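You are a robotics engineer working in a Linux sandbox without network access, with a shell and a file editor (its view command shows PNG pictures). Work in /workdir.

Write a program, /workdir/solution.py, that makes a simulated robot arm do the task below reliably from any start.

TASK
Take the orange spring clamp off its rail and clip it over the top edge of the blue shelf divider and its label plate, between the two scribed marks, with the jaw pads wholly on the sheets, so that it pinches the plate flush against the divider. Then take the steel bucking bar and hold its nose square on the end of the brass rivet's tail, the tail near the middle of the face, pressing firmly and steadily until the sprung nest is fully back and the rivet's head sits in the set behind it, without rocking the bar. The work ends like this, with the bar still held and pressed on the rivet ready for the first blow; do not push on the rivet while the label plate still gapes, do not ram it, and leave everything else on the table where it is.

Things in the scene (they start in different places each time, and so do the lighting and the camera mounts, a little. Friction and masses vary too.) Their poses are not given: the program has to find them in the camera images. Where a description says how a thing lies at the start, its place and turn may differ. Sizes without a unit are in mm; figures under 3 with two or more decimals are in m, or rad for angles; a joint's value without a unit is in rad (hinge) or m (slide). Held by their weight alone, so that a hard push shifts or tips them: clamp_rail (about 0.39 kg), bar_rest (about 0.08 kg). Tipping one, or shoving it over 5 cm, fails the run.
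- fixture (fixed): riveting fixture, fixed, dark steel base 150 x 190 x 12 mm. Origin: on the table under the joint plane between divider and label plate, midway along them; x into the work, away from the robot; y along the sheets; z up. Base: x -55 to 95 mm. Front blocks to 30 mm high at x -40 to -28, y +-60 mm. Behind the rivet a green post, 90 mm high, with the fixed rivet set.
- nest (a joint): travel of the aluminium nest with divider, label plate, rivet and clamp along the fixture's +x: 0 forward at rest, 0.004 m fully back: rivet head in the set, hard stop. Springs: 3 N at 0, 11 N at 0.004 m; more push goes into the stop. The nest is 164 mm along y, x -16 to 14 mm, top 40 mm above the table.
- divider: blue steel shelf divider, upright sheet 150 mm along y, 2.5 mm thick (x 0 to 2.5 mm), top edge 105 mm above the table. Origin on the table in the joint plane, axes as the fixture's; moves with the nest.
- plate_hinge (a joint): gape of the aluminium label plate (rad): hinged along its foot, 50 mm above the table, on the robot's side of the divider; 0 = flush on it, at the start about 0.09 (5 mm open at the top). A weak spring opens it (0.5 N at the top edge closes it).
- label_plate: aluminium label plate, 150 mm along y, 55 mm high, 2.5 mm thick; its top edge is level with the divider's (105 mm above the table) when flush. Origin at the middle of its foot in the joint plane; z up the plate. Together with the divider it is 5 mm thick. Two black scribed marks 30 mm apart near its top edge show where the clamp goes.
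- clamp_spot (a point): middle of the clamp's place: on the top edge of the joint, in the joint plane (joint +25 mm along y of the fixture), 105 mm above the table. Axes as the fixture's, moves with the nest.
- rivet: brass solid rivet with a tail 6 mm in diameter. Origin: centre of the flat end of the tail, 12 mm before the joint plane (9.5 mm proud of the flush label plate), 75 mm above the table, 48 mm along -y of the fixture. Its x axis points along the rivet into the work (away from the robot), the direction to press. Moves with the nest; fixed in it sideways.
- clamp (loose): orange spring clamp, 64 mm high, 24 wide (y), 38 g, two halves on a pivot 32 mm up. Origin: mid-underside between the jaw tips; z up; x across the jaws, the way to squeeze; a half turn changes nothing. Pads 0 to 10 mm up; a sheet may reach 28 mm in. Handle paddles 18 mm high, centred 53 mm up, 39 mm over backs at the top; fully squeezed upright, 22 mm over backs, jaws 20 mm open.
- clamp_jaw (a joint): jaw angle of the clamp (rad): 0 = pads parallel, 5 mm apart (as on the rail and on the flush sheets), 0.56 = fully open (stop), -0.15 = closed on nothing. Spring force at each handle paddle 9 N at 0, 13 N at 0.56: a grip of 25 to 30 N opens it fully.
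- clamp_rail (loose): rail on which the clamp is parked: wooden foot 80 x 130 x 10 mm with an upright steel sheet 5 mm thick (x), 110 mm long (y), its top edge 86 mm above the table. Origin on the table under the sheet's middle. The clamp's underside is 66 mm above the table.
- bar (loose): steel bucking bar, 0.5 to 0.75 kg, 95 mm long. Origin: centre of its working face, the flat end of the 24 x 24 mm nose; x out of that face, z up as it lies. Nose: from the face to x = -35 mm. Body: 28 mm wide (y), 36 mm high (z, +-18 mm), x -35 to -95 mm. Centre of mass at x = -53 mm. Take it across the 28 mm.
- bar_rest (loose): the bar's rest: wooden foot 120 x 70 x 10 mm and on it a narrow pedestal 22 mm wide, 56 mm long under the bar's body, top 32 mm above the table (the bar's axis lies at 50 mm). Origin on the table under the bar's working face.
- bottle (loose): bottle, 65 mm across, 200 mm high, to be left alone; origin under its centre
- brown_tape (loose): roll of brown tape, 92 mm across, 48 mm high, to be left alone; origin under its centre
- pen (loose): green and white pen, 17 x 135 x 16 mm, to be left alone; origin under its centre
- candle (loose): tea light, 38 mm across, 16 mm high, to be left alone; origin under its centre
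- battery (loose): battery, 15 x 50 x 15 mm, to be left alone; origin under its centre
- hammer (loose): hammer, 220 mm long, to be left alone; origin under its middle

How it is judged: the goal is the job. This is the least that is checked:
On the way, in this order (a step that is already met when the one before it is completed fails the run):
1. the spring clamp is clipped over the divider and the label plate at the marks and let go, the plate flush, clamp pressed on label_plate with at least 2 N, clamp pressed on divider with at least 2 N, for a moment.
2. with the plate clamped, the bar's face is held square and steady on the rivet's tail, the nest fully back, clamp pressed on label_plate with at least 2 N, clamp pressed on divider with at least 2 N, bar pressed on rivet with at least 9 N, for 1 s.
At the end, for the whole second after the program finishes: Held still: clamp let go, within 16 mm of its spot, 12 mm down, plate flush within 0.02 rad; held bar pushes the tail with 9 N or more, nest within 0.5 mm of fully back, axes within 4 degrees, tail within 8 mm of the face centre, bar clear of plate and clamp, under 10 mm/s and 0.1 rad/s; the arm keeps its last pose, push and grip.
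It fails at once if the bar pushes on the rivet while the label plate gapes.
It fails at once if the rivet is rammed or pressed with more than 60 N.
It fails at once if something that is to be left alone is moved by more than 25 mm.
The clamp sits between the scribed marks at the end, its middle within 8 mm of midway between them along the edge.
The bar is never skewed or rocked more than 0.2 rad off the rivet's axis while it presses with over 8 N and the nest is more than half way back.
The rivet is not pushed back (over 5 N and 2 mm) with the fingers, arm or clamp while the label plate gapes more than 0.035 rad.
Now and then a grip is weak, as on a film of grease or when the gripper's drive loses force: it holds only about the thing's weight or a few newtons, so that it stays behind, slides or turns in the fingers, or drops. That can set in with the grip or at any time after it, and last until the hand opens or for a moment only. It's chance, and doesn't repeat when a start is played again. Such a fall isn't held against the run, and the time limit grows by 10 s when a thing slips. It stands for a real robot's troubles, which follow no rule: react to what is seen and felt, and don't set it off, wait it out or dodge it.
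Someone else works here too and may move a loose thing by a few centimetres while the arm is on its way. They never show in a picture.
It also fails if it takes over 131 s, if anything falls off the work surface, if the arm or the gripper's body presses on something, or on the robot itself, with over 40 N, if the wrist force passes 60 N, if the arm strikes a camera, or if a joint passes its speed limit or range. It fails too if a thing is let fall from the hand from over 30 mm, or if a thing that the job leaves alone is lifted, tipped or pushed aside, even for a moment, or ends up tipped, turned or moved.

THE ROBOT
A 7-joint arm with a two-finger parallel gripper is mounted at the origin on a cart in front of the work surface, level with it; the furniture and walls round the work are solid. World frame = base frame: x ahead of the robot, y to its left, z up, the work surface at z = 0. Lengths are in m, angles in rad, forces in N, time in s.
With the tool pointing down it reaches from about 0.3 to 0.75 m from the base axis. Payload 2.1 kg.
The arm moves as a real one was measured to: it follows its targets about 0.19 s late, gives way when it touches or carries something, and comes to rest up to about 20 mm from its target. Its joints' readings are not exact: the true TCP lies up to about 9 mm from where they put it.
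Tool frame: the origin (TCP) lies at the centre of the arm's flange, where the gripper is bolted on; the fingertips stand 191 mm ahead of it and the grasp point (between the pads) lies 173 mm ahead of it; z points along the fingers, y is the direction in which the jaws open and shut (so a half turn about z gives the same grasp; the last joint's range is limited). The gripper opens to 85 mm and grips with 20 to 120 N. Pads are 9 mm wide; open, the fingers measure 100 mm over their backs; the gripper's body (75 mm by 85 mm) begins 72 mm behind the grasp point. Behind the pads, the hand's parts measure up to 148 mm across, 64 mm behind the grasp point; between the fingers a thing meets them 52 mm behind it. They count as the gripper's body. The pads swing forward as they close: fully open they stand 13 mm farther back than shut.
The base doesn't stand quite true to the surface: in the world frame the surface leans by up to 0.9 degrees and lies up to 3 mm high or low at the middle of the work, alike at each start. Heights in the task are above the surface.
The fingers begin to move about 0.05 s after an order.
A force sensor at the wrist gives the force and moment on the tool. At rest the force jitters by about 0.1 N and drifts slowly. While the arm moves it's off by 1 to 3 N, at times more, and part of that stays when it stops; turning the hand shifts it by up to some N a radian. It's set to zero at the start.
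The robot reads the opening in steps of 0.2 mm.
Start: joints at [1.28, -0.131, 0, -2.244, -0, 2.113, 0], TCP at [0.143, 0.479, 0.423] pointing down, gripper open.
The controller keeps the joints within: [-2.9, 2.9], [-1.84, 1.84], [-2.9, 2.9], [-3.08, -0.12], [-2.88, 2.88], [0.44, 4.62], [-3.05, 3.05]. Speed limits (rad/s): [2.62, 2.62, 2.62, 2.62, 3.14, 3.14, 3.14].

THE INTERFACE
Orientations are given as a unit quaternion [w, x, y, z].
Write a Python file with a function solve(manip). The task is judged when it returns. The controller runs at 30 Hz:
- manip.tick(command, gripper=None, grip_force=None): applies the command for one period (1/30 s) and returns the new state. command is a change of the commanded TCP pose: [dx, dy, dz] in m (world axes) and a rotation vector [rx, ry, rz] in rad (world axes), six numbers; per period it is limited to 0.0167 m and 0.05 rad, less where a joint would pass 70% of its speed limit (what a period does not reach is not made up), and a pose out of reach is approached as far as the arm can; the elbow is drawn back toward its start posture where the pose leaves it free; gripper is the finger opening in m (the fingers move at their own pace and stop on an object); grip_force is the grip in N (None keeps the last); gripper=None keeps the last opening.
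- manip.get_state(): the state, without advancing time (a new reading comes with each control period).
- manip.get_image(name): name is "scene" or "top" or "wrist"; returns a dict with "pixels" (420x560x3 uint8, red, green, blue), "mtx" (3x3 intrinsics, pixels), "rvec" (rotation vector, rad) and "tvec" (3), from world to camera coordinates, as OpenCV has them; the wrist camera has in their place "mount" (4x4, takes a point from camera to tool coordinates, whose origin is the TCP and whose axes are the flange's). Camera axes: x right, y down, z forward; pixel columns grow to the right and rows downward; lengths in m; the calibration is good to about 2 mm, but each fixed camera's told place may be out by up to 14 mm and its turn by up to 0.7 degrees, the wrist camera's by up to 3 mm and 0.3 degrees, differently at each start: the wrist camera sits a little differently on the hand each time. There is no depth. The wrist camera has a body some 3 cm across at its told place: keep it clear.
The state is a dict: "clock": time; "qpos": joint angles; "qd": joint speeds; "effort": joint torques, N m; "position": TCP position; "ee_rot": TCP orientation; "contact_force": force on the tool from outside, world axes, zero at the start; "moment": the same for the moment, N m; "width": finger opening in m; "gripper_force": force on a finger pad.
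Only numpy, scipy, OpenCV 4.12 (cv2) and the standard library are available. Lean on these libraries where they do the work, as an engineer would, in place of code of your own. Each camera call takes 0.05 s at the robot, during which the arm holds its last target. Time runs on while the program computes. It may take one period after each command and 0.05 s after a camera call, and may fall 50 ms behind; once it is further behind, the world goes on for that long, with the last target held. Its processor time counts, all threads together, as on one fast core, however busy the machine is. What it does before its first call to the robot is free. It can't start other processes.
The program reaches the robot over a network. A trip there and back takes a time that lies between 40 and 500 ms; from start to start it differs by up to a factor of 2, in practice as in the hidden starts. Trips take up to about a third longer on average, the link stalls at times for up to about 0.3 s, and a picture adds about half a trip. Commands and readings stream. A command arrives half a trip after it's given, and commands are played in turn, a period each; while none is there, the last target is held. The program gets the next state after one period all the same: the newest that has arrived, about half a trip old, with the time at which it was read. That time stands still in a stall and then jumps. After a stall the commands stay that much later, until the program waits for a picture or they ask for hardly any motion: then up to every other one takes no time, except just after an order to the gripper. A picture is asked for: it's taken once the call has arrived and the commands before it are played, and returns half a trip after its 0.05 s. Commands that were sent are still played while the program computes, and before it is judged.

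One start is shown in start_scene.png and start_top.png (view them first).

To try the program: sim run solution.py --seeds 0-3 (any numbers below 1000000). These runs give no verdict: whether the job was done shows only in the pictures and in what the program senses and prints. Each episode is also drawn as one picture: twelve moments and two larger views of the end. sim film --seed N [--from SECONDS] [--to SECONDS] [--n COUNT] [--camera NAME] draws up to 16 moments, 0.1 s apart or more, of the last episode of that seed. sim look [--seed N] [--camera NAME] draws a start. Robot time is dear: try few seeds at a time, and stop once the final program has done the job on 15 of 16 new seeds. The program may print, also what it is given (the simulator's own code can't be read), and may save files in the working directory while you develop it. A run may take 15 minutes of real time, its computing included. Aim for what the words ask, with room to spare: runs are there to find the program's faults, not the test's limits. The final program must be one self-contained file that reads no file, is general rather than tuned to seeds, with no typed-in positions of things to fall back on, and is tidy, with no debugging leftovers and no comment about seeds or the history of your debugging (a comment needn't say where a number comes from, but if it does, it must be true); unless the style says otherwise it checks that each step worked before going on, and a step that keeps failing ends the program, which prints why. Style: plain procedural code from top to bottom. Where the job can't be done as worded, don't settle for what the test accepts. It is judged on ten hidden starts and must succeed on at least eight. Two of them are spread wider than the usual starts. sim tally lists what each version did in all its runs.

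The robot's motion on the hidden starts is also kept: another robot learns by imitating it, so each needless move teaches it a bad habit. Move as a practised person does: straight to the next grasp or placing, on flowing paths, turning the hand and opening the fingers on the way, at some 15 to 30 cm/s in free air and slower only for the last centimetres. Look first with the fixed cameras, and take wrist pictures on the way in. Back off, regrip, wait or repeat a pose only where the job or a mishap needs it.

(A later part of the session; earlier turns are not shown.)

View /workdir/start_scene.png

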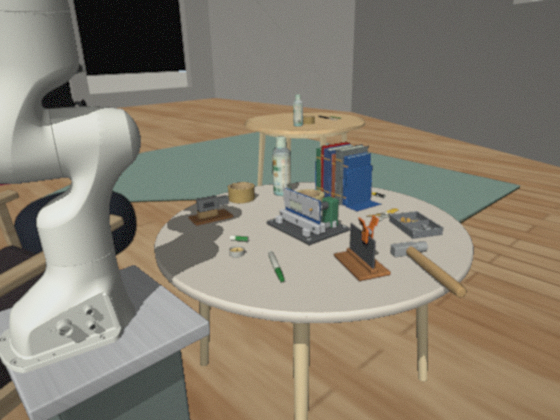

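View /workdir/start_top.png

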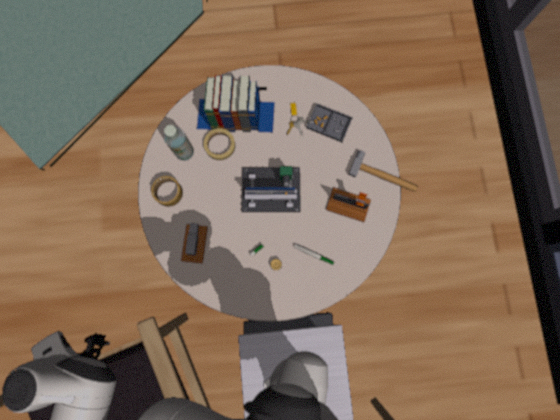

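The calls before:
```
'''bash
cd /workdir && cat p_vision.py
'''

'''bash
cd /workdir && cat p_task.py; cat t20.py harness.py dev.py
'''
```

```text

# ---------------------------------------------------------------- shapes

# Weights on log red, green and blue that tell a part from its surroundings, in shadow too.
WOOD, ORANGE, GREEN, BLUE = (1, 0, -1), (1, -1, 0), (-1, 1, 0), (-0.6, 0, 0.6)
STEEL, DARK_STEEL = (-1, 0, 1), (-1.1, -0.1, 0.9)
LIGHT, BLACK = (0.2, 0.2, 0.2), (-0.2, -0.2, -0.2)


def box(x, y, z, radius, cue, frame=np.eye(4)):
    """A box with rounded edges from its extents in mm. Without a cue it only hides others."""
    extent = np.array([x, y, z]) * MM
    return frame @ pose(extent.mean(axis=1)), np.ptp(extent, axis=1) / 2, radius * MM, cue


def placed(T, shape):
    return [(T @ frame, *rest) for frame, *rest in shape]


def hiding(T, shape, margin=2):
    """The shape at pose T, grown by a margin in mm, as something that only hides others."""
    return [(T @ frame, half + margin * MM, 0, None) for frame, half, _, _ in shape]


exec(open('/workdir/p_shapes.py').read())

# ---------------------------------------------------------------- vision

GOOD_MATCH, SURE_MATCH = 0.6, 0.75  # share of a shape's outline that lies on edges in the picture
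WORK_MIDDLE = (0.53, 0)             # middle of the arm's reach, round which the top picture is searched


def make_view(image, camera, hidden_by=()):
    """A picture with its camera's pose and the boxes that stand in the way."""
    pixels = image["pixels"].astype(np.float32)
    return {"pixels": pixels, "smooth": cv2.GaussianBlur(pixels, (3, 3), 0),
            "K": np.array(image["mtx"]), "camera": camera, "hidden_by": list(hidden_by)}


def project(view, points):
    seen = apply(inv(view["camera"]), points) @ view["K"].T
    return seen[:, :2] / seen[:, 2:]


def outline(view, shape, T, spacing):
    """Visible points on the silhouettes of a shape at pose T, with outward normals and cues."""
    eye = view["camera"][:3, 3]
    parts = placed(T, shape)
    points, normals, cues, owners = [], [], [], []
    for index, (frame, half, radius, cue) in enumerate(parts):
        if cue is None:
            continue
        local_eye = apply(inv(frame), eye)
        for k, along in enumerate(np.eye(3)):
            i, j = (k + 1) % 3, (k + 2) % 3
            count = max(1, int(2 * (half[k] - radius) / spacing))
            run = ((np.arange(count) + 0.5) / count * 2 - 1) * (half[k] - radius)
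            for si, sj in ((1, 1), (1, -1), (-1, 1), (-1, -1)):
                if (si * local_eye[i] > half[i]) == (sj * local_eye[j] > half[j]):
                    continue
                corner = np.zeros(3)
                corner[[i, j]] = si * (half[i] - radius), sj * (half[j] - radius)
                ray = corner - local_eye
                normal = np.zeros(3)
                normal[[i, j]] = np.array([ray[j], -ray[i]]) / np.hypot(ray[i], ray[j])
                normal *= np.sign(si * normal[i] + sj * normal[j])
                points.append(apply(frame, corner + radius * normal + np.outer(run, along)))
                normals += [np.r_[frame[:3, :3] @ normal, frame[:3, :3] @ along]] * count
                cues += [cue] * count
                owners += [index] * count
    points = np.vstack(points)
    normals, cues, owners = np.array(normals), np.array(cues), np.array(owners)
    uv = project(view, points)
    keep = np.all((uv > 4) & (uv < np.array(view["pixels"].shape[1::-1]) - 5), axis=1)
    for index, (frame, half, _, cue) in enumerate(parts + view["hidden_by"]):
        start = apply(inv(frame), points + 0.0005 * normals[:, :3])
        ray = apply(inv(frame), eye) - start + 1e-9
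        crossings = np.sort([(-half - start) / ray, (half - start) / ray], axis=0)
        enter, leave = crossings[0].max(axis=1), crossings[1].min(axis=1)
        # An edge shows neither behind another part nor against one of its own colour.
        alike = np.all(cues == cue, axis=1) if cue else np.False_
        keep &= (owners == index) | (leave < enter) | (enter > 1) | ((leave < 0.004) & ~alike)
    tangent = project(view, points + 1e-4 * normals[:, 3:]) - uv
    outward = tangent[:, ::-1] * [1, -1] / np.linalg.norm(tangent, axis=1, keepdims=True)
    outward *= np.sign(np.sum(outward * (project(view, points + 1e-4 * normals[:, :3]) - uv),
                              axis=1, keepdims=True))
    return points[keep], uv[keep], outward[keep], cues[keep]


def find_edges(view, uv, outward, cues, reach):
    """How far along each normal the part's edge lies (pixels), and how clear it is (0 to 1)."""
    steps = np.arange(-reach - 3, reach + 4)
    line = uv[:, None] + steps[:, None] * outward[:, None]
    beside = outward[:, None, ::-1] * [1, -1]
    profile = np.mean([cv2.remap(view["pixels"], (line + k * beside).astype(np.float32), None,
                                 cv2.INTER_LINEAR, borderMode=cv2.BORDER_REPLICATE)
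                       for k in (-2, -1, 0, 1, 2)], axis=0)
    likeness = np.einsum("nsc,nc->ns", np.log(profile + 8), cues)
    drop = (likeness[:, 1:-5] + likeness[:, 2:-4] - likeness[:, 4:-2] - likeness[:, 5:-1]) / 2
    # Bare steel may be brighter or darker than what lies behind it.
    shade = np.log(profile.mean(axis=2) + 8)
    drop += 0.22 * np.abs(shade[:, 2:-4] - shade[:, 4:-2]) * np.all(cues == STEEL, axis=1)[:, None]
    best = np.argmax(drop * (1 - 0.4 * (steps[3:-3] / reach) ** 2), axis=1)
    rows = np.arange(len(uv))
    # The edge lies where the colour is half way from the inner to the outer one.
    near = profile[rows[:, None], best[:, None] + np.arange(1, 6)]
    contrast = near[:, 0] - near[:, 4]
    inner = np.einsum("nsc,nc->ns", near - near[:, 4:], contrast)
    inner = np.clip(inner / (inner[:, :1] + 1e-6), 0, 1)
    offset = best - reach + inner.sum(axis=1) - 2.5
    return offset, np.clip((drop[rows, best] - 0.05) / 0.1, 0, 1)


def fit(view, shape, prior, spread, reaches, spacing=0.004, least=0.1):
    """Pose that lays a shape's silhouettes on a picture, and the share of them that match.

    spread is how far the pose may lie from the prior, along and about its own axes (mm, deg).
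    reaches are the search distances of the rounds, in pixels. An outline of which less than
    the length `least` is in view is marked down.
    """
    scale = np.r_[np.array(spread[:3]) * MM, np.radians(spread[3:])]

    def pose_of(x):
        return prior @ pose(x[:3] * scale[:3], x[3:] * scale[3:])

    def misses(x):
        return np.sum((project(view, apply(pose_of(x), local)) - edge) * outward, axis=1)

    x = np.zeros(6)
    for reach in reaches:
        points, uv, outward, cues = outline(view, shape, pose_of(x), spacing)
        if len(points) < 8:
            return pose_of(x), 0.0
        offset, clear = find_edges(view, uv, outward, cues, reach)
        local, edge = apply(inv(pose_of(x)), points), uv + offset[:, None] * outward
        x0, miss = x, misses(x)
        slope = np.transpose([misses(x + 1e-3 * e) - miss for e in np.eye(6)]) / 1e-3
        for softness in reach * np.array([1, 0.5, 0.3, 0.2, 0.15, 0.15]):
            weight = clear / (1 + ((miss + slope @ (x - x0)) / softness) ** 2)
            normal = slope.T * weight / max(1, softness ** 2)
            x = np.linalg.solve(normal @ slope + np.eye(6), normal @ (slope @ x0 - miss))
    matched = (np.abs(misses(x)) < 1.2) & (clear > 0.3)
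    return pose_of(x), matched.sum() / max(len(matched), least / spacing)


def likeness_at(view, points, cue):
    """How much the picture at world points looks like a cue; NaN outside the picture."""
    uv = project(view, points.reshape(-1, 3)).reshape(-1, points.shape[-2], 2)
    colours = cv2.remap(view["smooth"], uv.astype(np.float32), None, cv2.INTER_LINEAR,
                        borderValue=(np.nan,) * 3)
    return (np.log(colours + 8) @ np.float32(cue)).reshape(points.shape[:-1])


def plate_poses(view, plate, centre, radius, yaws, cell=0.003):
    """Level poses near a centre at which a flat box's rim stands out, the best first."""
    frame, half, _, cue = plate
    band, inside = 0.008, int(radius / cell)
    rim = int((np.hypot(*half[:2]) + band) / cell)
    ticks = np.arange(-inside - rim, inside + rim + 1) * cell
    grid = np.stack(np.meshgrid(ticks, ticks, [frame[2, 3] + half[2]], indexing="ij"), -1)[:, :, 0]
    picture = likeness_at(view, grid + [*centre[:2], 0], cue)
    around = np.mgrid[-25:26, -25:26, 0:1].reshape(3, -1).T * 0.01 + [*centre[:2], 0]
    table = np.nanmedian(likeness_at(view, around, cue))
    picture = np.nan_to_num(np.clip(picture - table, 0, 0.35), nan=0.1)
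    offsets = grid[inside:-inside, inside:-inside, :2]
    scores = []
    for yaw in yaws:
        beyond = (np.abs(offsets @ pose(turn=(0, 0, yaw))[:2, :2]) - half[:2]).max(axis=2)
        inner, outer = (beyond > -band) & (beyond < 0), (beyond > 0) & (beyond < band)
        template = np.float32(inner / inner.sum() - outer / outer.sum())
        scores.append(cv2.matchTemplate(picture, template, cv2.TM_CCORR))
    best, which = np.max(scores, axis=0), np.argmax(scores, axis=0)
    peaks = np.argwhere(best == cv2.dilate(best, np.ones((31, 31))))
    peaks = sorted(peaks.tolist(), key=lambda peak: -best[tuple(peak)])
    return [pose((centre[0] + (i - inside) * cell, centre[1] + (j - inside) * cell, 0),
                 (0, 0, yaws[which[i, j]])) @ pose(-frame[:3, 3] * [1, 1, 0]) for i, j in peaks]


def heading(T):
    return np.arctan2(T[1, 0], T[0, 0])


def locate(view, shape, guess, radius, turn):
    """Find a thing that stands on a flat foot, within a radius and a turn of a guess."""
    yaws = heading(guess) + np.arange(-turn, turn + 0.01, 0.06)
    best = guess, 0.0
    for rough in plate_poses(view, shape[0], (guess @ shape[0][0])[:3, 3], radius, yaws)[:2] + [guess]:
        found = fit(view, shape, rough, (10, 10, 6, 1, 1, 4), (16, 12, 8, 5, 3, 3))
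        best = max(best, found, key=lambda result: result[1])
        if best[1] > SURE_MATCH:
            break
    return best


def clamp_along(view, edge, length):
    """Rough pose of the clamp on an edge; edge is the clamp's pose when it sits midway."""
    places = np.arange(-length / 2, length / 2 + 1)
    paddles = np.array([(x * side, y, z) for side in (1, -1) for y in (-9, -3, 3, 9)
                        for x, z in ((13.5, 46), (15, 52), (17, 59))])
    points = apply(edge, (paddles + places[:, None, None] * [0, 1, 0]) * MM)
    return edge @ shift(y=places[np.argmax(np.nan_to_num(likeness_at(view, points, ORANGE)).mean(axis=1))])


def orange_mask(view):
    """The most orange pixels: red above green, and green above blue."""
    red, green, blue = cv2.split(np.log(view["smooth"] + 8))
    orange = np.minimum(red - green, 1.5 * (green - blue))
    return np.uint8(orange > max(0.3, 0.7 * cv2.blur(orange, (9, 9)).max()))


def overlap(view, mask, shape, T):
    """Intersection over union of the clamp's orange parts at pose T with the mask around them."""
    uv = project(view, apply(T, corners([part for part in shape if part[3] == ORANGE])).reshape(-1, 3))
    left, top = np.maximum(uv.min(axis=0) - 20, 0).astype(int)
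    right, bottom = np.maximum(uv.max(axis=0) + 20, 0).astype(int)
    seen = mask[top:bottom, left:right]
    if not seen.any():
        return 0.0
    drawn = np.zeros_like(seen)
    for part in np.int32(np.round(uv - [left, top])).reshape(-1, 8, 2):
        cv2.fillConvexPoly(drawn, cv2.convexHull(part), 1)
    return np.count_nonzero(drawn & seen) / np.count_nonzero(drawn | seen)


def best_clamp(view, candidates, spread):
    """The best fit from the most promising of many (shape, pose) pairs, or None."""
    mask = orange_mask(view)
    best, best_score = None, 0.15
    for shape, rough in sorted(candidates, key=lambda c: -overlap(view, mask, *c))[:10]:
        T, match = fit(view, shape, rough, spread, (14, 10, 7, 5, 3, 3), spacing=0.002)
        score = match ** 2 * overlap(view, mask, shape, T)
        if score > best_score:
            best, best_score = T, score
    note('   best',best_score)
    return best


def loose_clamp_poses(view):
    """Ways a shut clamp could stand, or lie on its side or back, under each orange patch."""
    patches = cv2.morphologyEx(orange_mask(view), cv2.MORPH_CLOSE, np.ones((19, 19)))
    _, _, stats, centres = cv2.connectedComponentsWithStats(patches)
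    eye = view["camera"][:3, 3]
    for index in 1 + np.argsort(-stats[1:, cv2.CC_STAT_AREA])[:2]:
        ray = view["camera"][:3, :3] @ inv(view["K"]) @ [*centres[index], 1]
        for lean, height in (((0, 0, 0), 0.038), ((np.pi / 2, 0, 0), 0.013),
                             ((np.pi / 2, 0, 0), 0.026), ((0, 1.31, 0), 0.016)):
            middle = eye + ray * (height - eye[2]) / ray[2]
            for yaw in np.arange(0, 2 * np.pi, np.pi / 12):
                yield pose(middle, (0, 0, yaw)) @ pose(turn=lean) @ shift(z=-38)


def loose_bar_poses(view, centre):
    """Poses on the table near a centre at which edges make the bar's outline; the best first."""
    cell, found = 0.002, []
    ticks = np.arange(-85, 86) * cell
    grid = np.stack(np.meshgrid(ticks, ticks, [0.03], indexing="ij"), -1)[:, :, 0]
    for yaw in np.arange(-1.55, 1.6, 0.1):
        frame = pose((*centre[:2], 0), (0, 0, yaw))
        shade = likeness_at(view, apply(frame, grid), LIGHT)
        ends, sides = (cv2.GaussianBlur(np.minimum(np.abs(np.nan_to_num(slope)), 0.04), (0, 0), 1)
                       for slope in np.gradient(shade))
        for half_width in (7, 9):
            # Templates of 49 x 19 cells: the back and the face, and the sides of body and nose.
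            across, along = np.zeros((2, 49, 19), np.float32)
            across[0, 3:16] = across[48, 4:15] = 2
            along[:30, [9 - half_width, 9 + half_width]] = along[31:, [3, 15]] = 1
            along[:, [6, 12]] = -0.4
            for way, turn in ((1, 0), (-1, np.pi)):
                score = (cv2.matchTemplate(ends, across[::way], cv2.TM_CCORR)
                         + cv2.matchTemplate(sides, along[::way], cv2.TM_CCORR))
                for i, j in np.argwhere(score == cv2.dilate(score, np.ones((41, 41)))):
                    middle = frame @ pose((ticks[i + 24], ticks[j + 9], 0), (0, 0, turn))
                    found.append((score[i, j], middle @ shift(x=47.5)))
    poses = []
    for _, T in sorted(found, key=lambda entry: -entry[0])[:300]:
        if all(np.linalg.norm(T[:3, 3] - other[:3, 3]) > 0.02 for other in poses):
            poses.append(T)
    return poses


def plate_is_flush(view, fixture):
    """Seen from above, a gaping plate hides the part of the rivet's tail next to the divider."""
    xs = np.arange(-11.5, 0, 0.25)
    patch = np.array([[(x, y, 76) for x in xs] for y in range(-58, -37)]) * MM
    warmth = np.nan_to_num(likeness_at(view, apply(fixture, patch), WOOD))
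    brass = warmth.max(axis=0) - np.median(warmth)
    tail = brass[xs < -3]
    note('brass',np.mean(tail > 0.5*tail.max()),tail.max(),np.sum(brass>.5*tail.max())/4)
    return tail.max() > 0.15 and np.mean(tail > 0.5 * tail.max()) > 0.82


def survey(manip):
    """Rough poses of everything the job needs, from the top camera."""
    image = manip.get_image("top")
    view = make_view(image, inv(pose(np.ravel(image["tvec"]), np.ravel(image["rvec"]))))
    fixture = plate_poses(view, FIXTURE[0], WORK_MIDDLE, 0.25, np.arange(-0.8, 0.81, 0.08), 0.004)[0]
    foot = box((-62, 62), (-37, 37), (0, 10), 0, WOOD)
    feet = plate_poses(view, foot, WORK_MIDDLE, 0.4, np.arange(-1.5, 1.6, 0.1), 0.004)[:2]
    # The bar covers much more of its wooden foot than the clamp does of the rail's.
    middle = np.mgrid[-40:41:4, -24:25:4, 10:11].reshape(3, -1).T * MM
    rest, rail = sorted(feet, key=lambda T: likeness_at(view, apply(T, middle), WOOD).mean())
    fixture, rail, rest = [
        fit(view, shape, T, (10, 10, 0.1, 0.1, 0.1, 5), (3, 2, 2))[0] for shape, T in
        ((FIXTURE[:1], fixture), (RAIL[:1], rail @ pose(turn=(0, 0, np.pi / 2))),
         (REST, rest @ shift(x=55)))]
    return {"fixture": fixture, "rail": rail, "rest": rest, "bar": rest @ ON_REST,
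            "clamp": clamp_along(view, rail @ ON_RAIL, 100), "top": view, "top error": np.zeros(3),
            "surveyed": {"fixture": fixture, "rail": rail, "rest": rest}}


def correct_survey(scene, name):
    """The top camera's error, found on one thing, holds for those not yet seen from close by."""
    surveyed = scene["surveyed"]
    if name not in surveyed:
        return
    error = (scene[name] - surveyed.pop(name))[:3, 3]
    if name == "fixture" or np.linalg.norm(error) < 0.032:  # any more, and the thing has been moved
        scene["top error"] = error
        scene.update({other: pose(error) @ T for other, T in surveyed.items()})
        scene["bar"] = scene["rest"] @ ON_REST


def free_spot(scene, near):
    """A point of bare table in easy reach near a place, for putting something down."""
    view, cell = scene["top"], 0.004
    grid = np.mgrid[-75:76, -100:101, 0:1].transpose(1, 2, 3, 0)[:, :, 0] * cell + [*WORK_MIDDLE, 0]
    seen_at = grid - scene["top error"] * [1, 1, 0]
    warmth, shade = (np.nan_to_num(likeness_at(view, seen_at, cue)) for cue in (WOOD, LIGHT))
    bare = (np.abs(warmth - np.median(warmth)) < 0.15) & (np.abs(shade - np.median(shade)) < 0.07)
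    bare &= clearance(grid, furniture(scene)) > 0.015
    room = cv2.distanceTransform(np.uint8(bare), cv2.DIST_L2, 5) * cell
    reach = np.linalg.norm(grid, axis=2)
    score = np.minimum(room, 0.075) - 0.05 * np.linalg.norm(grid - near, axis=2)
    score[(reach < 0.4) | (reach > 0.63)] = -1
    return grid[np.unravel_index(np.argmax(score), score.shape)]


def furniture(scene):
    return (placed(scene["fixture"], FIXTURE) + placed(scene["rail"], RAIL)
            + placed(scene["rest"], REST))
```

```text

# ---------------------------------------------------------------- hand

OPENING = 0.06          # finger opening for going round the clamp or the bar
TRAVEL_HEIGHT = 0.2     # hand height at which the fingers clear the clamp on the fixture


def note(*a):
    print(' ', *[np.round(np.r_[x[:3,3]*1e3,Rotation.from_matrix(x[:3,:3]).as_euler('xyz',degrees=True)],1) if np.shape(x)==(4,4) else (x if x is None or isinstance(x,str) else np.round(np.array(x,float),2)) for x in a])


def look(arm):
    """Wrist picture from rest. The first good one also finds the camera's place on the hand."""
    hold(arm, 0.25)
    image = arm["manip"].get_image("wrist")
    state = arm["state"] = arm["manip"].get_state()
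    hand = hand_pose(state)
    if off_aim(arm) > 18 and not arm["load"].any():     # the controller has cut a command short
        arm["target"] = displaced(arm["target"], difference(hand @ inv(GRASP), arm["hand"] @ inv(GRASP)))
    arm["hand"], arm["q"] = hand, np.array(state["qpos"])
    pads, backs = finger_shape(state["width"])
    mount = arm["mount"]
    if mount is None:
        mount = inv(GRASP) @ image["mount"]
        seen, match = fit(make_view(image, mount), pads, np.eye(4), (2, 2, 2, 0.01, 0.01, 0.1),
                          (10, 6, 4, 3), spacing=0.002)
        if match > GOOD_MATCH:
            mount = arm["mount"] = inv(seen) @ mount
        note('mount',seen,match)
    return make_view(image, hand @ mount, placed(hand, backs))


def wait_for(arm, condition, seconds):
    """Hold still until a condition on the state is met; False if it isn't in time."""
    for _ in range(round(seconds / DT)):
        if condition(arm["state"]):
            return True
        step(arm, arm["hand"])
    return False


def off_aim(arm):
    """How far the hand is from where it should be, mm."""
    return np.linalg.norm(difference(hand_pose(arm["state"]), arm["hand"])[:3]) / MM


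def close_to(arm, goal):
    """Is the hand near enough to a pose for a picture from here to be trusted there?"""
    change = difference(goal, arm["hand"])
    return np.linalg.norm(change[:3]) < 0.055 and np.linalg.norm(change[3:]) < 0.5


def arrived(arm, tolerance):
    """Wait for the readings to show the hand at rest within a tolerance (mm) of its aim."""
    return wait_for(arm, lambda state: np.abs(state["qd"][[1, 3, 5]]).max() < 0.03
                    and off_aim(arm) < tolerance, 1.3)


def grip(arm, force, thinnest, thickest):
    """Close the fingers; True once they press with that force on something of that size (mm)."""
    arm["opening"], arm["grip"] = 0.0, force
    widths = {}

    def closed(state):
        widths[state["clock"]] = state["width"]
        recent = [w for t, w in widths.items() if t > state["clock"] - 0.12]
        return len(recent) > 2 and np.ptp(recent) < 0.0005 and state["gripper_force"] > 0.7 * force

    done = wait_for(arm, closed, 2.2)
    note('grip',done,arm['state']['width']*1e3,arm['state']['gripper_force'],off_aim(arm),arm['state']['clock'])
    return done and thinnest < arm["state"]["width"] / MM < thickest and off_aim(arm) < 10


def still_gripping(arm):
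    """A test on later states: is the present grip unchanged?"""
    width, force = arm["state"]["width"], arm["grip"]

    def gripping(state):
        firm = abs(state["width"] - width) < 0.002 and state["gripper_force"] > 0.5 * force
        if firm:
            arm["last firm"] = hand_pose(state)[:3, 3]
        return firm

    gripping(arm["state"])
    return gripping


def holding(state):
    """Is anything between the fingers, however weakly held?"""
    return state["width"] > 0.012 and state["gripper_force"] > 0.2


def release(arm):
    arm["opening"], arm["load"] = OPENING, np.zeros(3)
    wait_for(arm, lambda state: state["width"] > OPENING - 0.01, 2)


def upright(position, yaw):
    """Pose of the hand pointing straight down."""
    return pose(position, (0, 0, yaw)) @ pose(turn=(np.pi, 0, 0))


def raised(T, height):
    """A pose lifted by a height in mm."""
    return shift(z=height) @ T


def at_least(T, z):
    """A pose lifted to a height in m, if it is lower."""
    return raised(T, max(0, z - T[2, 3]) / MM)


def travel(arm, goal):
    """Take the hand to a pose: directly if it is close or high up, otherwise in an arch."""
    hand, waypoints = arm["hand"], [goal]
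    change = difference(goal, hand)
    if hand[2, 3] < TRAVEL_HEIGHT and np.linalg.norm(change * [1, 1, 0, 0.1, 0.1, 0.1]) > 0.06:
        waypoints = [at_least(hand, TRAVEL_HEIGHT), at_least(goal, TRAVEL_HEIGHT - 0.03), goal]
    move(arm, waypoints)


def overview(arm, place, height):
    """Look down on a place from high enough to see what has fallen there."""
    travel(arm, upright((*place[:2], height), heading(arm["hand"])) @ shift(x=25))
    return look(arm)


def easiest(arm, goals):
    """Index of the hand pose that takes the least turning, among those well within reach."""
    return np.argmin([np.linalg.norm(difference(goal, arm["hand"])[3:])
                      + 20 * max(0, 0.35 - joint_margin(arm, goal)) for goal in goals])


def put_down(arm, scene, shape, held):
    """Set a thing that is badly held on a free part of the table and let go; returns its pose."""
    hand = arm["hand"]
    lowest = min(corners(placed(hand @ held, shape))[..., 2].min(), hand[2, 3] - 0.02)
    down = hand.copy()
    down[:3, 3] = free_spot(scene, hand[:3, 3] * [1, 1, 0]) + [0, 0, hand[2, 3] - lowest]
    over = hand[2, 3] - lowest + (0.115 if held[2, 3] > 0.03 else 0.1)
    if move(arm, [at_least(hand, over), at_least(down, over), raised(down, 15)], go_on=holding):
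        move(arm, [down], 0.04)
        arrived(arm, 6)
    place = hand_pose(arm["state"]) @ held
    release(arm)
    return place


# ---------------------------------------------------------------- the clamp

CLAMP_DEPTH = 14.5      # how far the jaws go down over the sheets, mm
CLAMP_SEAT = shift(0, 25, 105 - CLAMP_DEPTH)
CLAMP_GRASP = shift(z=59) @ pose(turn=np.pi * np.sqrt([0.5, 0.5, 0]))
SQUEEZE_DRAW = 3.5          # the clamp moves this far towards its jaws as it is squeezed, mm
SPRUNG_BACK = shift(z=1.6)  # and this far back as it is let go
HALF_TURN = pose(turn=(0, 0, np.pi))


def clamp_grasp(arm, scene, clamp):
    """Hand pose for squeezing the paddles: in line with the clamp, or aslant if it lies on its side.

    None if it lies so that the paddles can't be got at.
    """
    if clamp[2, 2] > 0.7:
        options = [clamp @ CLAMP_GRASP, clamp @ CLAMP_GRASP @ HALF_TURN]
        return options[easiest(arm, options)]
    if abs(clamp[2, 1]) < 0.8:
        return None
    slant = pose(turn=(-np.sign(clamp[2, 1]) * 0.8, 0, 0))
    grasp = clamp @ shift(z=55) @ slant @ shift(z=11 - 59) @ CLAMP_GRASP
    points = corners(finger_shape(OPENING)[1] + HAND_BODY).reshape(-1, 3)
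    for option in sorted((grasp, grasp @ HALF_TURN), key=lambda hand: hand[2, 0]):   # camera on top first
        swept = [option @ shift(z=z) for z in range(0, -61, -10)]
        room = min(clearance(apply(hand, points), furniture(scene)).min() for hand in swept)
        note('slant',room*1e3,joint_margin(arm, swept[-1]))
        if room > 0.005 and joint_margin(arm, swept[-1]) > 0.25:
            return option
    return None


def clamp_in(view, scene):
    """The clamp's pose in a picture: parked on the rail, on the sheets or fallen. Or None."""
    rail, match = locate(view, RAIL, scene["rail"], 0.08, 0.4)
    note('rail',rail,match)
    if match > GOOD_MATCH:
        scene["rail"] = rail
        correct_survey(scene, "rail")
        clamp, match = fit(view, CLAMP_PARKED, clamp_along(view, rail @ ON_RAIL, 100),
                           (0.5, 4, 0.5, 1, 0.5, 0.5), (8, 5, 3, 3), spacing=0.002)
        note('clamp',inv(rail)@clamp,match)
        if match > GOOD_MATCH:
            return clamp
    candidates = [(CLAMP_SHUT, T) for T in loose_clamp_poses(view)
                  if 0.28 < np.linalg.norm(T[:2, 3]) < 0.78]
    if scene["clamp"] is not None and scene["clamp"][2, 3] < 0.05:
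        candidates += [(CLAMP_SHUT, scene["clamp"] @ shift(x)) for x in (-7, 0, 7)]
    for shape, top, length in ((CLAMP_PARKED, scene["rail"] @ shift(z=86), 110),
                               (CLAMP_SEATED, scene["fixture"] @ shift(z=105), 150)):
        middle = clamp_along(view, top @ shift(z=-18), length) @ shift(z=18)
        candidates += [(shape, middle @ pose(turn=(lean, 0, 0)) @ shift(0, y, -depth))
                       for lean in (-0.5, -0.25, 0, 0.25, 0.5) for y in (-8, 0, 8) for depth in (8, 18, 26)]
    return best_clamp(view, candidates, (5, 5, 5, 8, 6, 8))


def lay_out(arm, scene, clamp):
    """Pick up a fallen clamp and lay it on its side where its paddles can be squeezed."""
    # On its side it is taken by the hub; on its back by the upper paddle, to be rolled over.
    on_back = abs(clamp[2, 0]) > abs(clamp[2, 1])
    along, above, lowest, roll, height = ((0.052, 0.024, 0.043, 1.05, 0.034) if on_back
                                          else (0.034, 0.009, 0.024, 0, 0.025))
    middle = apply(clamp, np.array([0, 0, along]))
    options = [upright((*middle[:2], max(middle[2] + above, lowest)),
                       np.arctan2(clamp[1, 2], clamp[0, 2]) + turn) for turn in (0, np.pi)]
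    grasp = options[easiest(arm, options)]
    scene["clamp"], scene["lost at"] = None, middle
    arm["opening"] = 0.045
    move(arm, [at_least(grasp, 0.13), grasp], 0.15)
    if not grip(arm, 30, 11, 26):
        release(arm)
        return
    # Lay it across the arm's reach; to roll it, lean the hand back towards the robot.
    spot = scene["lost at"] = free_spot(scene, middle * [1, 1, 0])
    over = 0.15 if np.linalg.norm((spot - middle)[:2]) > 0.05 else 0.08
    options = [upright(spot + [0, 0, over], np.arctan2(spot[1], spot[0]) + side * np.pi / 2)
               for side in (1, -1)]
    choice = easiest(arm, options)
    laid = raised(options[choice], (height - over) / MM) @ pose(turn=((2 * choice - 1) * roll, 0, 0))
    move(arm, [at_least(grasp, over), options[choice], raised(laid, 25), laid], 0.15)
    arrived(arm, 6)
    arm["opening"] = 0.034
    hold(arm, 0.4)
    move(arm, [laid @ shift(z=-40), at_least(options[choice], 0.11)], 0.12)


def find_clamp(arm, scene):
    """Bring the open hand just short of the clamp; returns its pose and the grasp, or None."""
    height = 0.2
    if scene["clamp"] is not None:
        scene["lost at"] = scene["clamp"][:3, 3]
    for _ in range(5):
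        arm["opening"] = OPENING
        grasp = None if scene["clamp"] is None else clamp_grasp(arm, scene, scene["clamp"])
        if grasp is None:
            view = overview(arm, scene["lost at"], height)
        else:
            travel(arm, grasp @ shift(z=-50))
            view = look(arm)
        clamp = scene["clamp"] = clamp_in(view, scene)
        note('found',clamp)
        height = 0.33 if clamp is None else 0.16
        if clamp is None:
            continue
        grasp = clamp_grasp(arm, scene, clamp)
        if grasp is not None and close_to(arm, grasp @ shift(z=-50)):
            return clamp, grasp
        if grasp is None:
            lay_out(arm, scene, clamp)
    return None


def clamp_in_hand(view, shape, expected):
    """The held clamp's pose, which is as expected unless it has slipped; None if not seen."""
    clamp, match = fit(view, shape, expected, (1, 2, 0.4, 3, 1, 1), (8, 5, 3, 3), spacing=0.002)
    note('held',inv(expected)@clamp,match)
    if match > GOOD_MATCH:
        return clamp
    return best_clamp(view, [(shape, expected @ shift(0, y, 56 + z) @ pose(turn=(turn, 0, 0)) @ shift(z=-56))
                             for turn in np.arange(-1.2, 1.21, 0.15) for y in (-7, 0, 7)
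                             for z in (-18, -9, 0)], (1, 5, 5, 8, 2, 2))


def rescue_clamp(arm, scene, held):
    """After a slip: note where the clamp fell, or put it down if it still hangs in the fingers."""
    home, scene["clamp"] = scene["clamp"], None
    scene["lost at"] = (arm["last firm"] + arm["hand"][:3, 3]) / 2
    view = look(arm) if holding(arm["state"]) else None
    if view is not None and holding(arm["state"]):
        shape = CLAMP_OPEN if arm["state"]["width"] < 0.03 else CLAMP_SHUT
        seen = clamp_in_hand(view, shape, arm["hand"] @ held)
        clamp = arm["hand"] @ held if seen is None else seen
        if np.linalg.norm(difference(clamp, home)[:3]) < 0.014:     # it is still on its edge
            release(arm)
        else:
            clamp = put_down(arm, scene, shape, inv(arm["hand"]) @ clamp)
        scene["clamp"], scene["lost at"] = (clamp if clamp[2, 2] > 0.95 else None), clamp[:3, 3]


def clip_clamp(arm, scene):
    """One try at moving the clamp onto the sheets. Returns what went wrong, or None."""
    found = find_clamp(arm, scene)
    if found is None:
        return "the clamp can't be found"
    clamp, grasp = found
    move(arm, [grasp @ shift(z=-25), grasp], 0.08)
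    if not grip(arm, 50, 17, 22.5):
        release(arm)
        return "the clamp didn't open in the fingers"
    gripping = still_gripping(arm)
    hand = hand_pose(arm["state"])
    # The shutting fingers draw the clamp down, or push the hand up if the clamp can't yield.
    yielded = (hand[:3, 3] - grasp[:3, 3]) @ clamp[:3, 2] / MM
    held = inv(hand) @ clamp @ shift(z=np.clip(yielded - SQUEEZE_DRAW, -SQUEEZE_DRAW, 0))
    note('grasp',inv(grasp)@hand_pose(arm['state']))

    # The clamp is the same after a half turn: take the one that is easier for the arm.
    options = [held, held @ HALF_TURN]
    hovers = [scene["fixture"] @ CLAMP_SEAT @ shift(0, -5, 32) @ inv(option) for option in options]
    choice = easiest(arm, hovers)
    held, hover = options[choice], hovers[choice]
    if not move(arm, [at_least(raised(arm["hand"], 40), hover[2, 3] - 0.005), hover], go_on=gripping):
        rescue_clamp(arm, scene, held)
        return "the clamp slipped"

    for _ in range(3):
        view = look(arm)
        clamp = clamp_in_hand(view, CLAMP_OPEN, arm["hand"] @ held) if gripping(arm["state"]) else None
        if clamp is None:
            rescue_clamp(arm, scene, held)
            return "the clamp slipped"
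        held = inv(arm["hand"]) @ clamp
        view["hidden_by"] += hiding(clamp, CLAMP_OPEN)
        fixture, match = locate(view, FIXTURE, scene["fixture"], 0.06, 0.12)
        note('fixture',fixture,match)
        if match > SURE_MATCH - 0.05:
            break
        before = scene["fixture"]
        fixture, match = locate(overview(arm, before[:3, 3], 0.25), FIXTURE, before, 0.08, 0.12)
        if match > GOOD_MATCH:
            scene["fixture"], hover = fixture, fixture @ inv(before) @ hover
        move(arm, [raised(hover, 30), hover])
    else:
        rescue_clamp(arm, scene, held)
        return "the fixture can't be made out"
    scene["fixture"] = fixture
    correct_survey(scene, "fixture")

    # Enter midway over the gaping sheets, and end up centred on the closed ones.
    seat = scene["clamp"] = fixture @ CLAMP_SEAT
    entry, end = (seat @ shift(x, 0, z) @ inv(held @ SPRUNG_BACK) for x, z in ((-2.5, 28), (-0.5, 0)))
    if not (move(arm, [entry, end], 0.06, gripping) and arrived(arm, 4)):
        if np.linalg.norm((inv(seat) @ hand_pose(arm["state"]) @ held)[:3, 3]) > 0.008:
            move(arm, [raised(arm["hand"], 35)])
            rescue_clamp(arm, scene, held)
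            return "the clamp didn't go over the sheets"
    note('arrived',inv(seat)@hand_pose(arm['state'])@held@SPRUNG_BACK,arm['state']['clock'])
    release(arm)

    scene["lost at"] = seat[:3, 3]
    if arm["hand"][2, 2] > -0.95:   # placed aslant: check it from straight above
        travel(arm, raised(clamp_grasp(arm, scene, seat), 45))
    view = look(arm)
    fixture, match = fit(view, FIXTURE, fixture, (3, 3, 2, 0.5, 0.5, 0.5), (12, 6, 3, 3))
    note('fixture',fixture,match)
    clamp, match = fit(view, CLAMP_SEATED, fixture @ CLAMP_SEAT, (2, 4, 2, 3, 1, 1), (10, 6, 4, 3, 3), spacing=0.002)
    note('placed',inv(fixture@CLAMP_SEAT)@clamp,match)
    if match < 0.5:
        clamp = scene["clamp"] = clamp_in(view, scene)
        if clamp is None:
            return "the clamp isn't on the sheets"
    scene["fixture"], scene["clamp"] = fixture, clamp
    x, y, z = (inv(fixture) @ clamp)[:3, 3] / MM - [0, 25, 105]
    pad_depth = -z - 11 * abs(clamp[:3, 1] @ fixture[:3, 2])
    if abs(x) > 3 or abs(y) > 5 or pad_depth < 12.3 or z < -29:
        return "the clamp isn't seated between the marks"
    if not plate_is_flush(view, fixture):
        return "the label plate still gapes"
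    return None


# ---------------------------------------------------------------- the bar

BAR_GRASP = shift(-53, 0, 2) @ pose(turn=(np.pi, 0, 0))    # over the centre of mass
QUARTER_ROLL = pose(turn=(np.pi / 2, 0, 0))
RIVET = shift(-12, -48, 75)
NEST_TRAVEL = 4         # mm
PUSH = 18               # N; the nest's springs take 11 N and the rivet set the rest
CARRY_HEIGHT = 0.12     # the bar clears the rail


def bar_grasp(bar):
    """Hand pose across the bar's body, and the body's width there; the bar may lie on its side."""
    if abs(bar[2, 2]) > 0.7:
        return bar @ BAR_GRASP, 28
    return bar @ pose(turn=(-np.sign(bar[2, 1]) * np.pi / 2, 0, 0)) @ shift(z=4) @ BAR_GRASP, 36


def bar_in(view, scene):
    """The bar's pose in a picture, on its rest or fallen, or None."""
    core = np.mgrid[-90:0:8, -8:9:8, -8:9:8].reshape(3, -1).T * MM

    def is_grey(bar):
        return np.mean(likeness_at(view, apply(bar, core * [1, 0, 0]) + [0, 0, 0.013], WOOD) < 0.3) > 0.8

    fits = [(None, GOOD_MATCH)]
    rest, match = locate(view, REST + placed(ON_REST, BAR), scene["rest"], 0.08, 0.4)
    note('rest',rest,match)
    if match > 0.5:
        # The fixture, being tall, shows the table's lean better than the rest does.
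        level = rest @ ON_REST
        level = displaced(level, np.r_[0, 0, 0, np.cross(level[:3, 2], scene["fixture"][:3, 2])])
        bar, match = fit(view, BAR, level, (3, 3, 0.3, 0.1, 0.1, 3), (8, 5, 3, 3), 0.002, 0.18)
        note('bar',inv(rest)@bar,match,is_grey(bar))
        if match > GOOD_MATCH and is_grey(bar):
            scene["rest"] = rest
            if match > SURE_MATCH - 0.05:
                return bar
            fits.append((bar, match + 0.1))
    starts = [] if scene["bar"] is None else [scene["bar"]]
    for flat in loose_bar_poses(view, scene["lost at"])[:8]:
        starts += [flat @ shift(z=20), flat @ shift(z=16) @ QUARTER_ROLL, flat @ shift(z=32)]
    # Poses that would reach into the fixture, the rail or the rest are those things' own edges.
    obstacles = furniture(scene)
    for start in starts:
        if clearance(apply(start, core), obstacles).min() > -0.009:
            bar, match = fit(view, BAR, start, (6, 6, 6, 4, 4, 6), (16, 10, 6, 4, 3), 0.003, 0.18)
            if clearance(apply(bar, core), obstacles).min() > -0.003 and is_grey(bar):
                fits.append((bar, match))
    for f in sorted(fits,key=lambda f:-f[1])[:3]: note('   cand',*f)
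    return max(fits, key=lambda result: result[1])[0]


def find_bar(arm, scene):
    """Bring the open hand just above the bar and return the bar's pose, or None."""
    arm["opening"] = OPENING
    if scene["bar"] is not None:
        scene["lost at"] = (scene["bar"] @ BAR_GRASP)[:3, 3]
    for height in (0.15, 0.17, 0.26, 0.17):
        hover = None if scene["bar"] is None else raised(bar_grasp(scene["bar"])[0], 70)
        if hover is None or joint_margin(arm, hover) < 0.1:
            view = overview(arm, scene["lost at"], height)
        else:
            far = np.linalg.norm(difference(hover, arm["hand"])[:2]) > 0.06
            move(arm, [at_least(raised(arm["hand"], 45), 0.15), hover] if far else [hover])
            view = look(arm)
        bar = scene["bar"] = bar_in(view, scene)
        note('found',bar)
        if bar is not None and close_to(arm, raised(bar_grasp(bar)[0], 70)):
            return bar
    return None


def slipped_bar(arm, view, held):
    """The bar's new pose in the hand if the picture shows that it has moved there, else None."""
    expected = arm["hand"] @ held
    bar, match = fit(view, BAR, expected, (4, 1, 1, 0.5, 1.5, 1), (8, 5, 3, 3), spacing=0.002)
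    note('held',inv(expected)@bar,match)
    if match < 0.5:
        starts = [arm["hand"] @ shift(x, 0, z) @ pose(turn=(0, turn, 0)) @ held
                  for x in (-20, -10, 0) for z in (0, 12) for turn in (-0.4, 0, 0.4)]
        other, better = max((fit(view, BAR, start, (8, 1, 8, 0.5, 10, 1), (16, 8, 4, 3), spacing=0.003)
                             for start in starts), key=lambda result: result[1])
        note('slipped',inv(expected)@other,better)
        if better > match + 0.15:
            bar = other
    change = difference(bar, expected)
    if np.linalg.norm(change[:3]) < 0.0045 and np.linalg.norm(change[3:]) < 0.045:
        return None
    return inv(arm["hand"]) @ bar


def rescue_bar(arm, scene, held):
    """After a slip: note where the bar fell, or put it down if it is still in the fingers."""
    home, scene["bar"], scene["lost at"] = scene["bar"], None, arm["last firm"]
    view = look(arm) if holding(arm["state"]) else None
    if view is not None and holding(arm["state"]):
        slipped = slipped_bar(arm, view, held)
        held = held if slipped is None else slipped
        back = difference(home @ BAR_GRASP, arm["hand"] @ held @ BAR_GRASP)
        if np.linalg.norm(back[:2]) < 0.05 and np.linalg.norm(back[3:]) < 0.3:
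            down = home @ inv(held)     # it is still over the place that it came from
            move(arm, [raised(down, max(0, -back[2]) / MM / 2), down], 0.08)
            release(arm)
            bar = home
        else:
            bar = put_down(arm, scene, BAR, held)
        scene["bar"], scene["lost at"] = (bar if abs(bar[2, 0]) < 0.15 else None), (bar @ BAR_GRASP)[:3, 3]
    arm["load"] = np.zeros(3)


def press(arm, rivet, held, gripping):
    """Close in on the rivet, build up the push and hold it. Returns what went wrong, or None."""
    axis, weight = rivet[:3, 0], arm["load"]
    tare = np.array(arm["state"]["contact_force"])
    if not move(arm, [rivet @ shift(-5) @ inv(held), rivet @ inv(held)], 0.03, gripping):
        return "the bar slipped"
    effort, steady_since, steady_at = 0.0, None, 0.0
    for _ in range(round(7 / DT)):
        state = arm["state"]
        face = inv(rivet) @ hand_pose(state) @ held
        advance, push = face[0, 3] / MM, (tare - state["contact_force"]) @ axis
        if not gripping(state) or advance > NEST_TRAVEL + 8:
            return "the bar gave way"
        # The effort never runs far ahead of the push that is felt, so nothing can lunge.
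        limit = PUSH if steady_since is not None or push > 0.75 * PUSH or effort < PUSH else PUSH + 8
        effort = max(effort, min(effort + 12 * DT, push + 10, limit))
        arm["load"] = weight - axis * effort
        step(arm, rivet @ shift(NEST_TRAVEL * min(1, effort / 11)) @ inv(held))
        if push < 0.75 * PUSH or abs(advance - steady_at) > 0.5 or steady_since is None:
            steady_since, steady_at = (state["clock"] if push >= 0.75 * PUSH else None), advance
        elif state["clock"] > steady_since + 0.8:
            break
    else:
        return "the push didn't build up"
    if advance < 0 or np.linalg.norm(face[1:3, 3]) > 0.005 or np.arccos(min(1, face[0, 0])) > 0.045:
        return "the bar isn't square on the rivet"
    unmoved = slipped_bar(arm, look(arm), held) is None
    state = arm["state"]
    note('end',state['clock'],inv(rivet)@hand_pose(state)@held,(state['contact_force']-tare)@rivet[:3,:3])
    if not (unmoved and gripping(state) and (tare - state["contact_force"]) @ axis > 0.7 * PUSH):
        return "the bar moved in the fingers"
    return None


def buck_rivet(arm, scene):
    """One try at taking the bar and holding it on the rivet. Returns what went wrong, or None."""
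    bar = find_bar(arm, scene)
    if bar is None:
        return "the bar can't be found or reached"
    unloaded = arm["state"]["contact_force"][2]
    grasp, width = bar_grasp(bar)
    move(arm, [raised(grasp, 40), grasp], 0.1)
    if not grip(arm, 110, width - 6, width + 0.5):
        release(arm)
        return "the bar isn't gripped firmly"
    gripping = still_gripping(arm)
    # The pads centre the bar and square it to themselves; only its place and tilt on them are free.
    error = difference(inv(hand_pose(arm["state"])) @ grasp, np.eye(4)) * [1, 0, 1, 0, 1, 0]
    held = displaced(np.eye(4), error) @ inv(grasp) @ bar
    note('grasp',inv(grasp)@hand_pose(arm['state']))
    arm["load"] = np.array([0, 0, -6.1])

    fixture = scene["fixture"]
    roll = BAR_GRASP @ inv(grasp) @ bar     # a bar that lay on its side stays so: its nose is square
    roll[:3, 3] = 0
    standoff = fixture @ RIVET @ shift(-18) @ roll @ inv(held)
    lifted = at_least(arm["hand"], CARRY_HEIGHT)
    waypoints = [lifted, at_least(standoff, CARRY_HEIGHT), standoff]
    x, y, _ = (inv(fixture) @ bar)[:3, 3] / MM
    if x > -30:     # from beside the fixture, come round the end of the sheets
        waypoints.insert(1, pose(fixture[:3, 1] * (0.8 * y + 48) * MM) @ waypoints[1] @ shift(x=-10))
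    if not move(arm, waypoints, go_on=gripping):
        rescue_bar(arm, scene, held)
        return "the bar slipped"

    view = look(arm)
    weight = unloaded - arm["state"]["contact_force"][2]
    note('weight',weight)
    if not gripping(arm["state"]) or slipped_bar(arm, view, held) is not None:
        rescue_bar(arm, scene, held)
        return "the bar slipped"
    arm["load"] = load = np.array([0, 0, -np.clip(weight, 4.9, 7.4)])
    view["hidden_by"] += hiding(arm["hand"] @ held, BAR)
    closer, match = fit(view, FIXTURE, fixture, (3, 3, 1.5, 0.4, 0.4, 0.5), (14, 8, 5, 3, 3))
    note('fixture',inv(fixture)@closer,match)
    rivet = (closer if match > GOOD_MATCH else fixture) @ RIVET @ roll
    trouble = press(arm, rivet, held, gripping)
    if trouble:
        arm["load"] = load
        move(arm, [standoff], 0.06)
        rescue_bar(arm, scene, held)
    return trouble


# ---------------------------------------------------------------- the job


def solve(manip):
    arm = connect(manip)
    manip.arm = arm
    scene = survey(manip)
    for name, attempt in (("clipping the clamp", clip_clamp), ("bucking the rivet", buck_rivet)):
        for _ in range(4):
            try:
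                trouble = attempt(arm, scene)
            except RuntimeError as error:
                print(f"Giving up {name}: {error}.")
                return
            if trouble is None:
                break
            print(f"Trouble {name}: {trouble}.")
        else:
            print(f"Giving up: {name} keeps failing.")
            return
    print("The clamp is on and the bar is pressed on the rivet.")
exec(open('dev.py').read());exec(open('p_task.py').read());I=[]
_n=note
def note(*a):
    if a[0] in('   cand','bar'): _n(*a)
for f,ids,at in (('r888296',(3,5,6,7,8,9,10,11,12),(.4,.27)),('r705877',(5,6,7,8),(.56,-.05)),('r446269',(4,5,6),(.53,.21))):
    log,pics,V,H,sc=load(f); sc['fixture']=locate(V[1],FIXTURE,sc['fixture'],.06,.12)[0]
    for i in ids:
        sc['bar']=None;sc['lost at']=at;t=time.time();T=bar_in(V[i],sc);print(f,i,None if T is None else show(T),round(time.time()-t,2))
log,pics,V,H,sc=load('r399194')
for g in (sc['fixture'],Y(.633,-.082,-3,.004)):
    T,q=locate(V[5],FIXTURE,g,.06,.12);print(show(T),q)
import pickle,numpy as np,time,os
class Rec:
    def __init__(s,m): s.m=m; s.log=[]; s.pics=[]; s.arm=None
    def tick(s,c,g=None,f=None):
        st=s.m.tick(c,g,f); a=s.arm
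        s.log.append(dict(c=np.array(c),g=g,f=f,s=st,**({k:np.array(a[k]) for k in('hand','q','target','sliding','load')} if a else {}))); return st
    def get_state(s): return s.m.get_state()
    def get_image(s,n):
        im=s.m.get_image(n); s.pics.append(dict(name=n,im=im,s=s.m.get_state(),i=len(s.log))); return im
    def save(s,tag):
        k=int(abs(s.pics[0]['im']['tvec'][0]*1e7+s.pics[0]['im']['tvec'][1]*1e8))%1000*1000+int(s.log[-1]['s']['clock']*120)%1000
        fn='data/%s%d.pkl'%(tag,k); pickle.dump((s.log,s.pics),open(fn,'wb')); print('saved',fn)
exec(open('/workdir/p_motion.py').read());exec(open('/workdir/p_vision.py').read())
import pickle,time
np.set_printoptions(precision=2,suppress=True,linewidth=170)
def wv(p,hid=()): return make_view(p['im'],hand_pose(p['s'])@inv(GRASP)@p['im']['mount'],hid)
def draw(view,items,f=3,crop=None):
    im=cv2.resize((255*(view['pixels'][:,:,::-1]/200.).clip(0,1)**.7).astype(np.uint8),None,fx=f,fy=f,interpolation=cv2.INTER_CUBIC)
    for sh,T in items:
        P,uv,n,c=outline(view,sh,T,.002)
        for p in uv: cv2.circle(im,tuple((((p+.5)*f-.5)*8).round().astype(int).tolist()),8,(0,255,255),-1,cv2.LINE_AA,3)
    if crop: im=im[crop[1]*f:(crop[1]+crop[3])*f,crop[0]*f:(crop[0]+crop[2])*f]
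    return im
def show(T): return np.r_[T[:3,3]*1e3,Rotation.from_matrix(T[:3,:3]).as_euler('xyz',degrees=True)]
def grid(fn,I,n):
    I=list(I)
    while len(I)%n: I.append(I[0]*0)
    cv2.imwrite(fn,np.vstack([np.hstack(I[i:i+n]) for i in range(0,len(I),n)]))
def Y(x,y,a,z=0): return pose((x,y,z),(0,0,np.radians(a)))
def load(f):
    log,pics=pickle.load(open('data/%s.pkl'%f,'rb')); W=[p for p in pics if p['name']=='wrist']
    p=W[0]; m=inv(GRASP)@p['im']['mount']; seen,_=fit(make_view(p['im'],m),finger_shape(p['s']['width'])[0],np.eye(4),(2,2,2,.01,.01,.1),(10,6,4,3),spacing=.002); m=inv(seen)@m
    H=[hand_pose(p['s']) for p in W]
    class M:
        def get_image(s,n): return pics[0]['im']
    return log,pics,[make_view(p['im'],h@m,placed(h,finger_shape(p['s']['width'])[1])) for p,h in zip(W,H)],H,survey(M())
CLAMP_GRASP = shift(z=59) @ pose(turn=np.pi * np.sqrt([0.5, 0.5, 0]))
BAR_GRASP = shift(x=-53) @ pose(turn=(np.pi, 0, 0))
```

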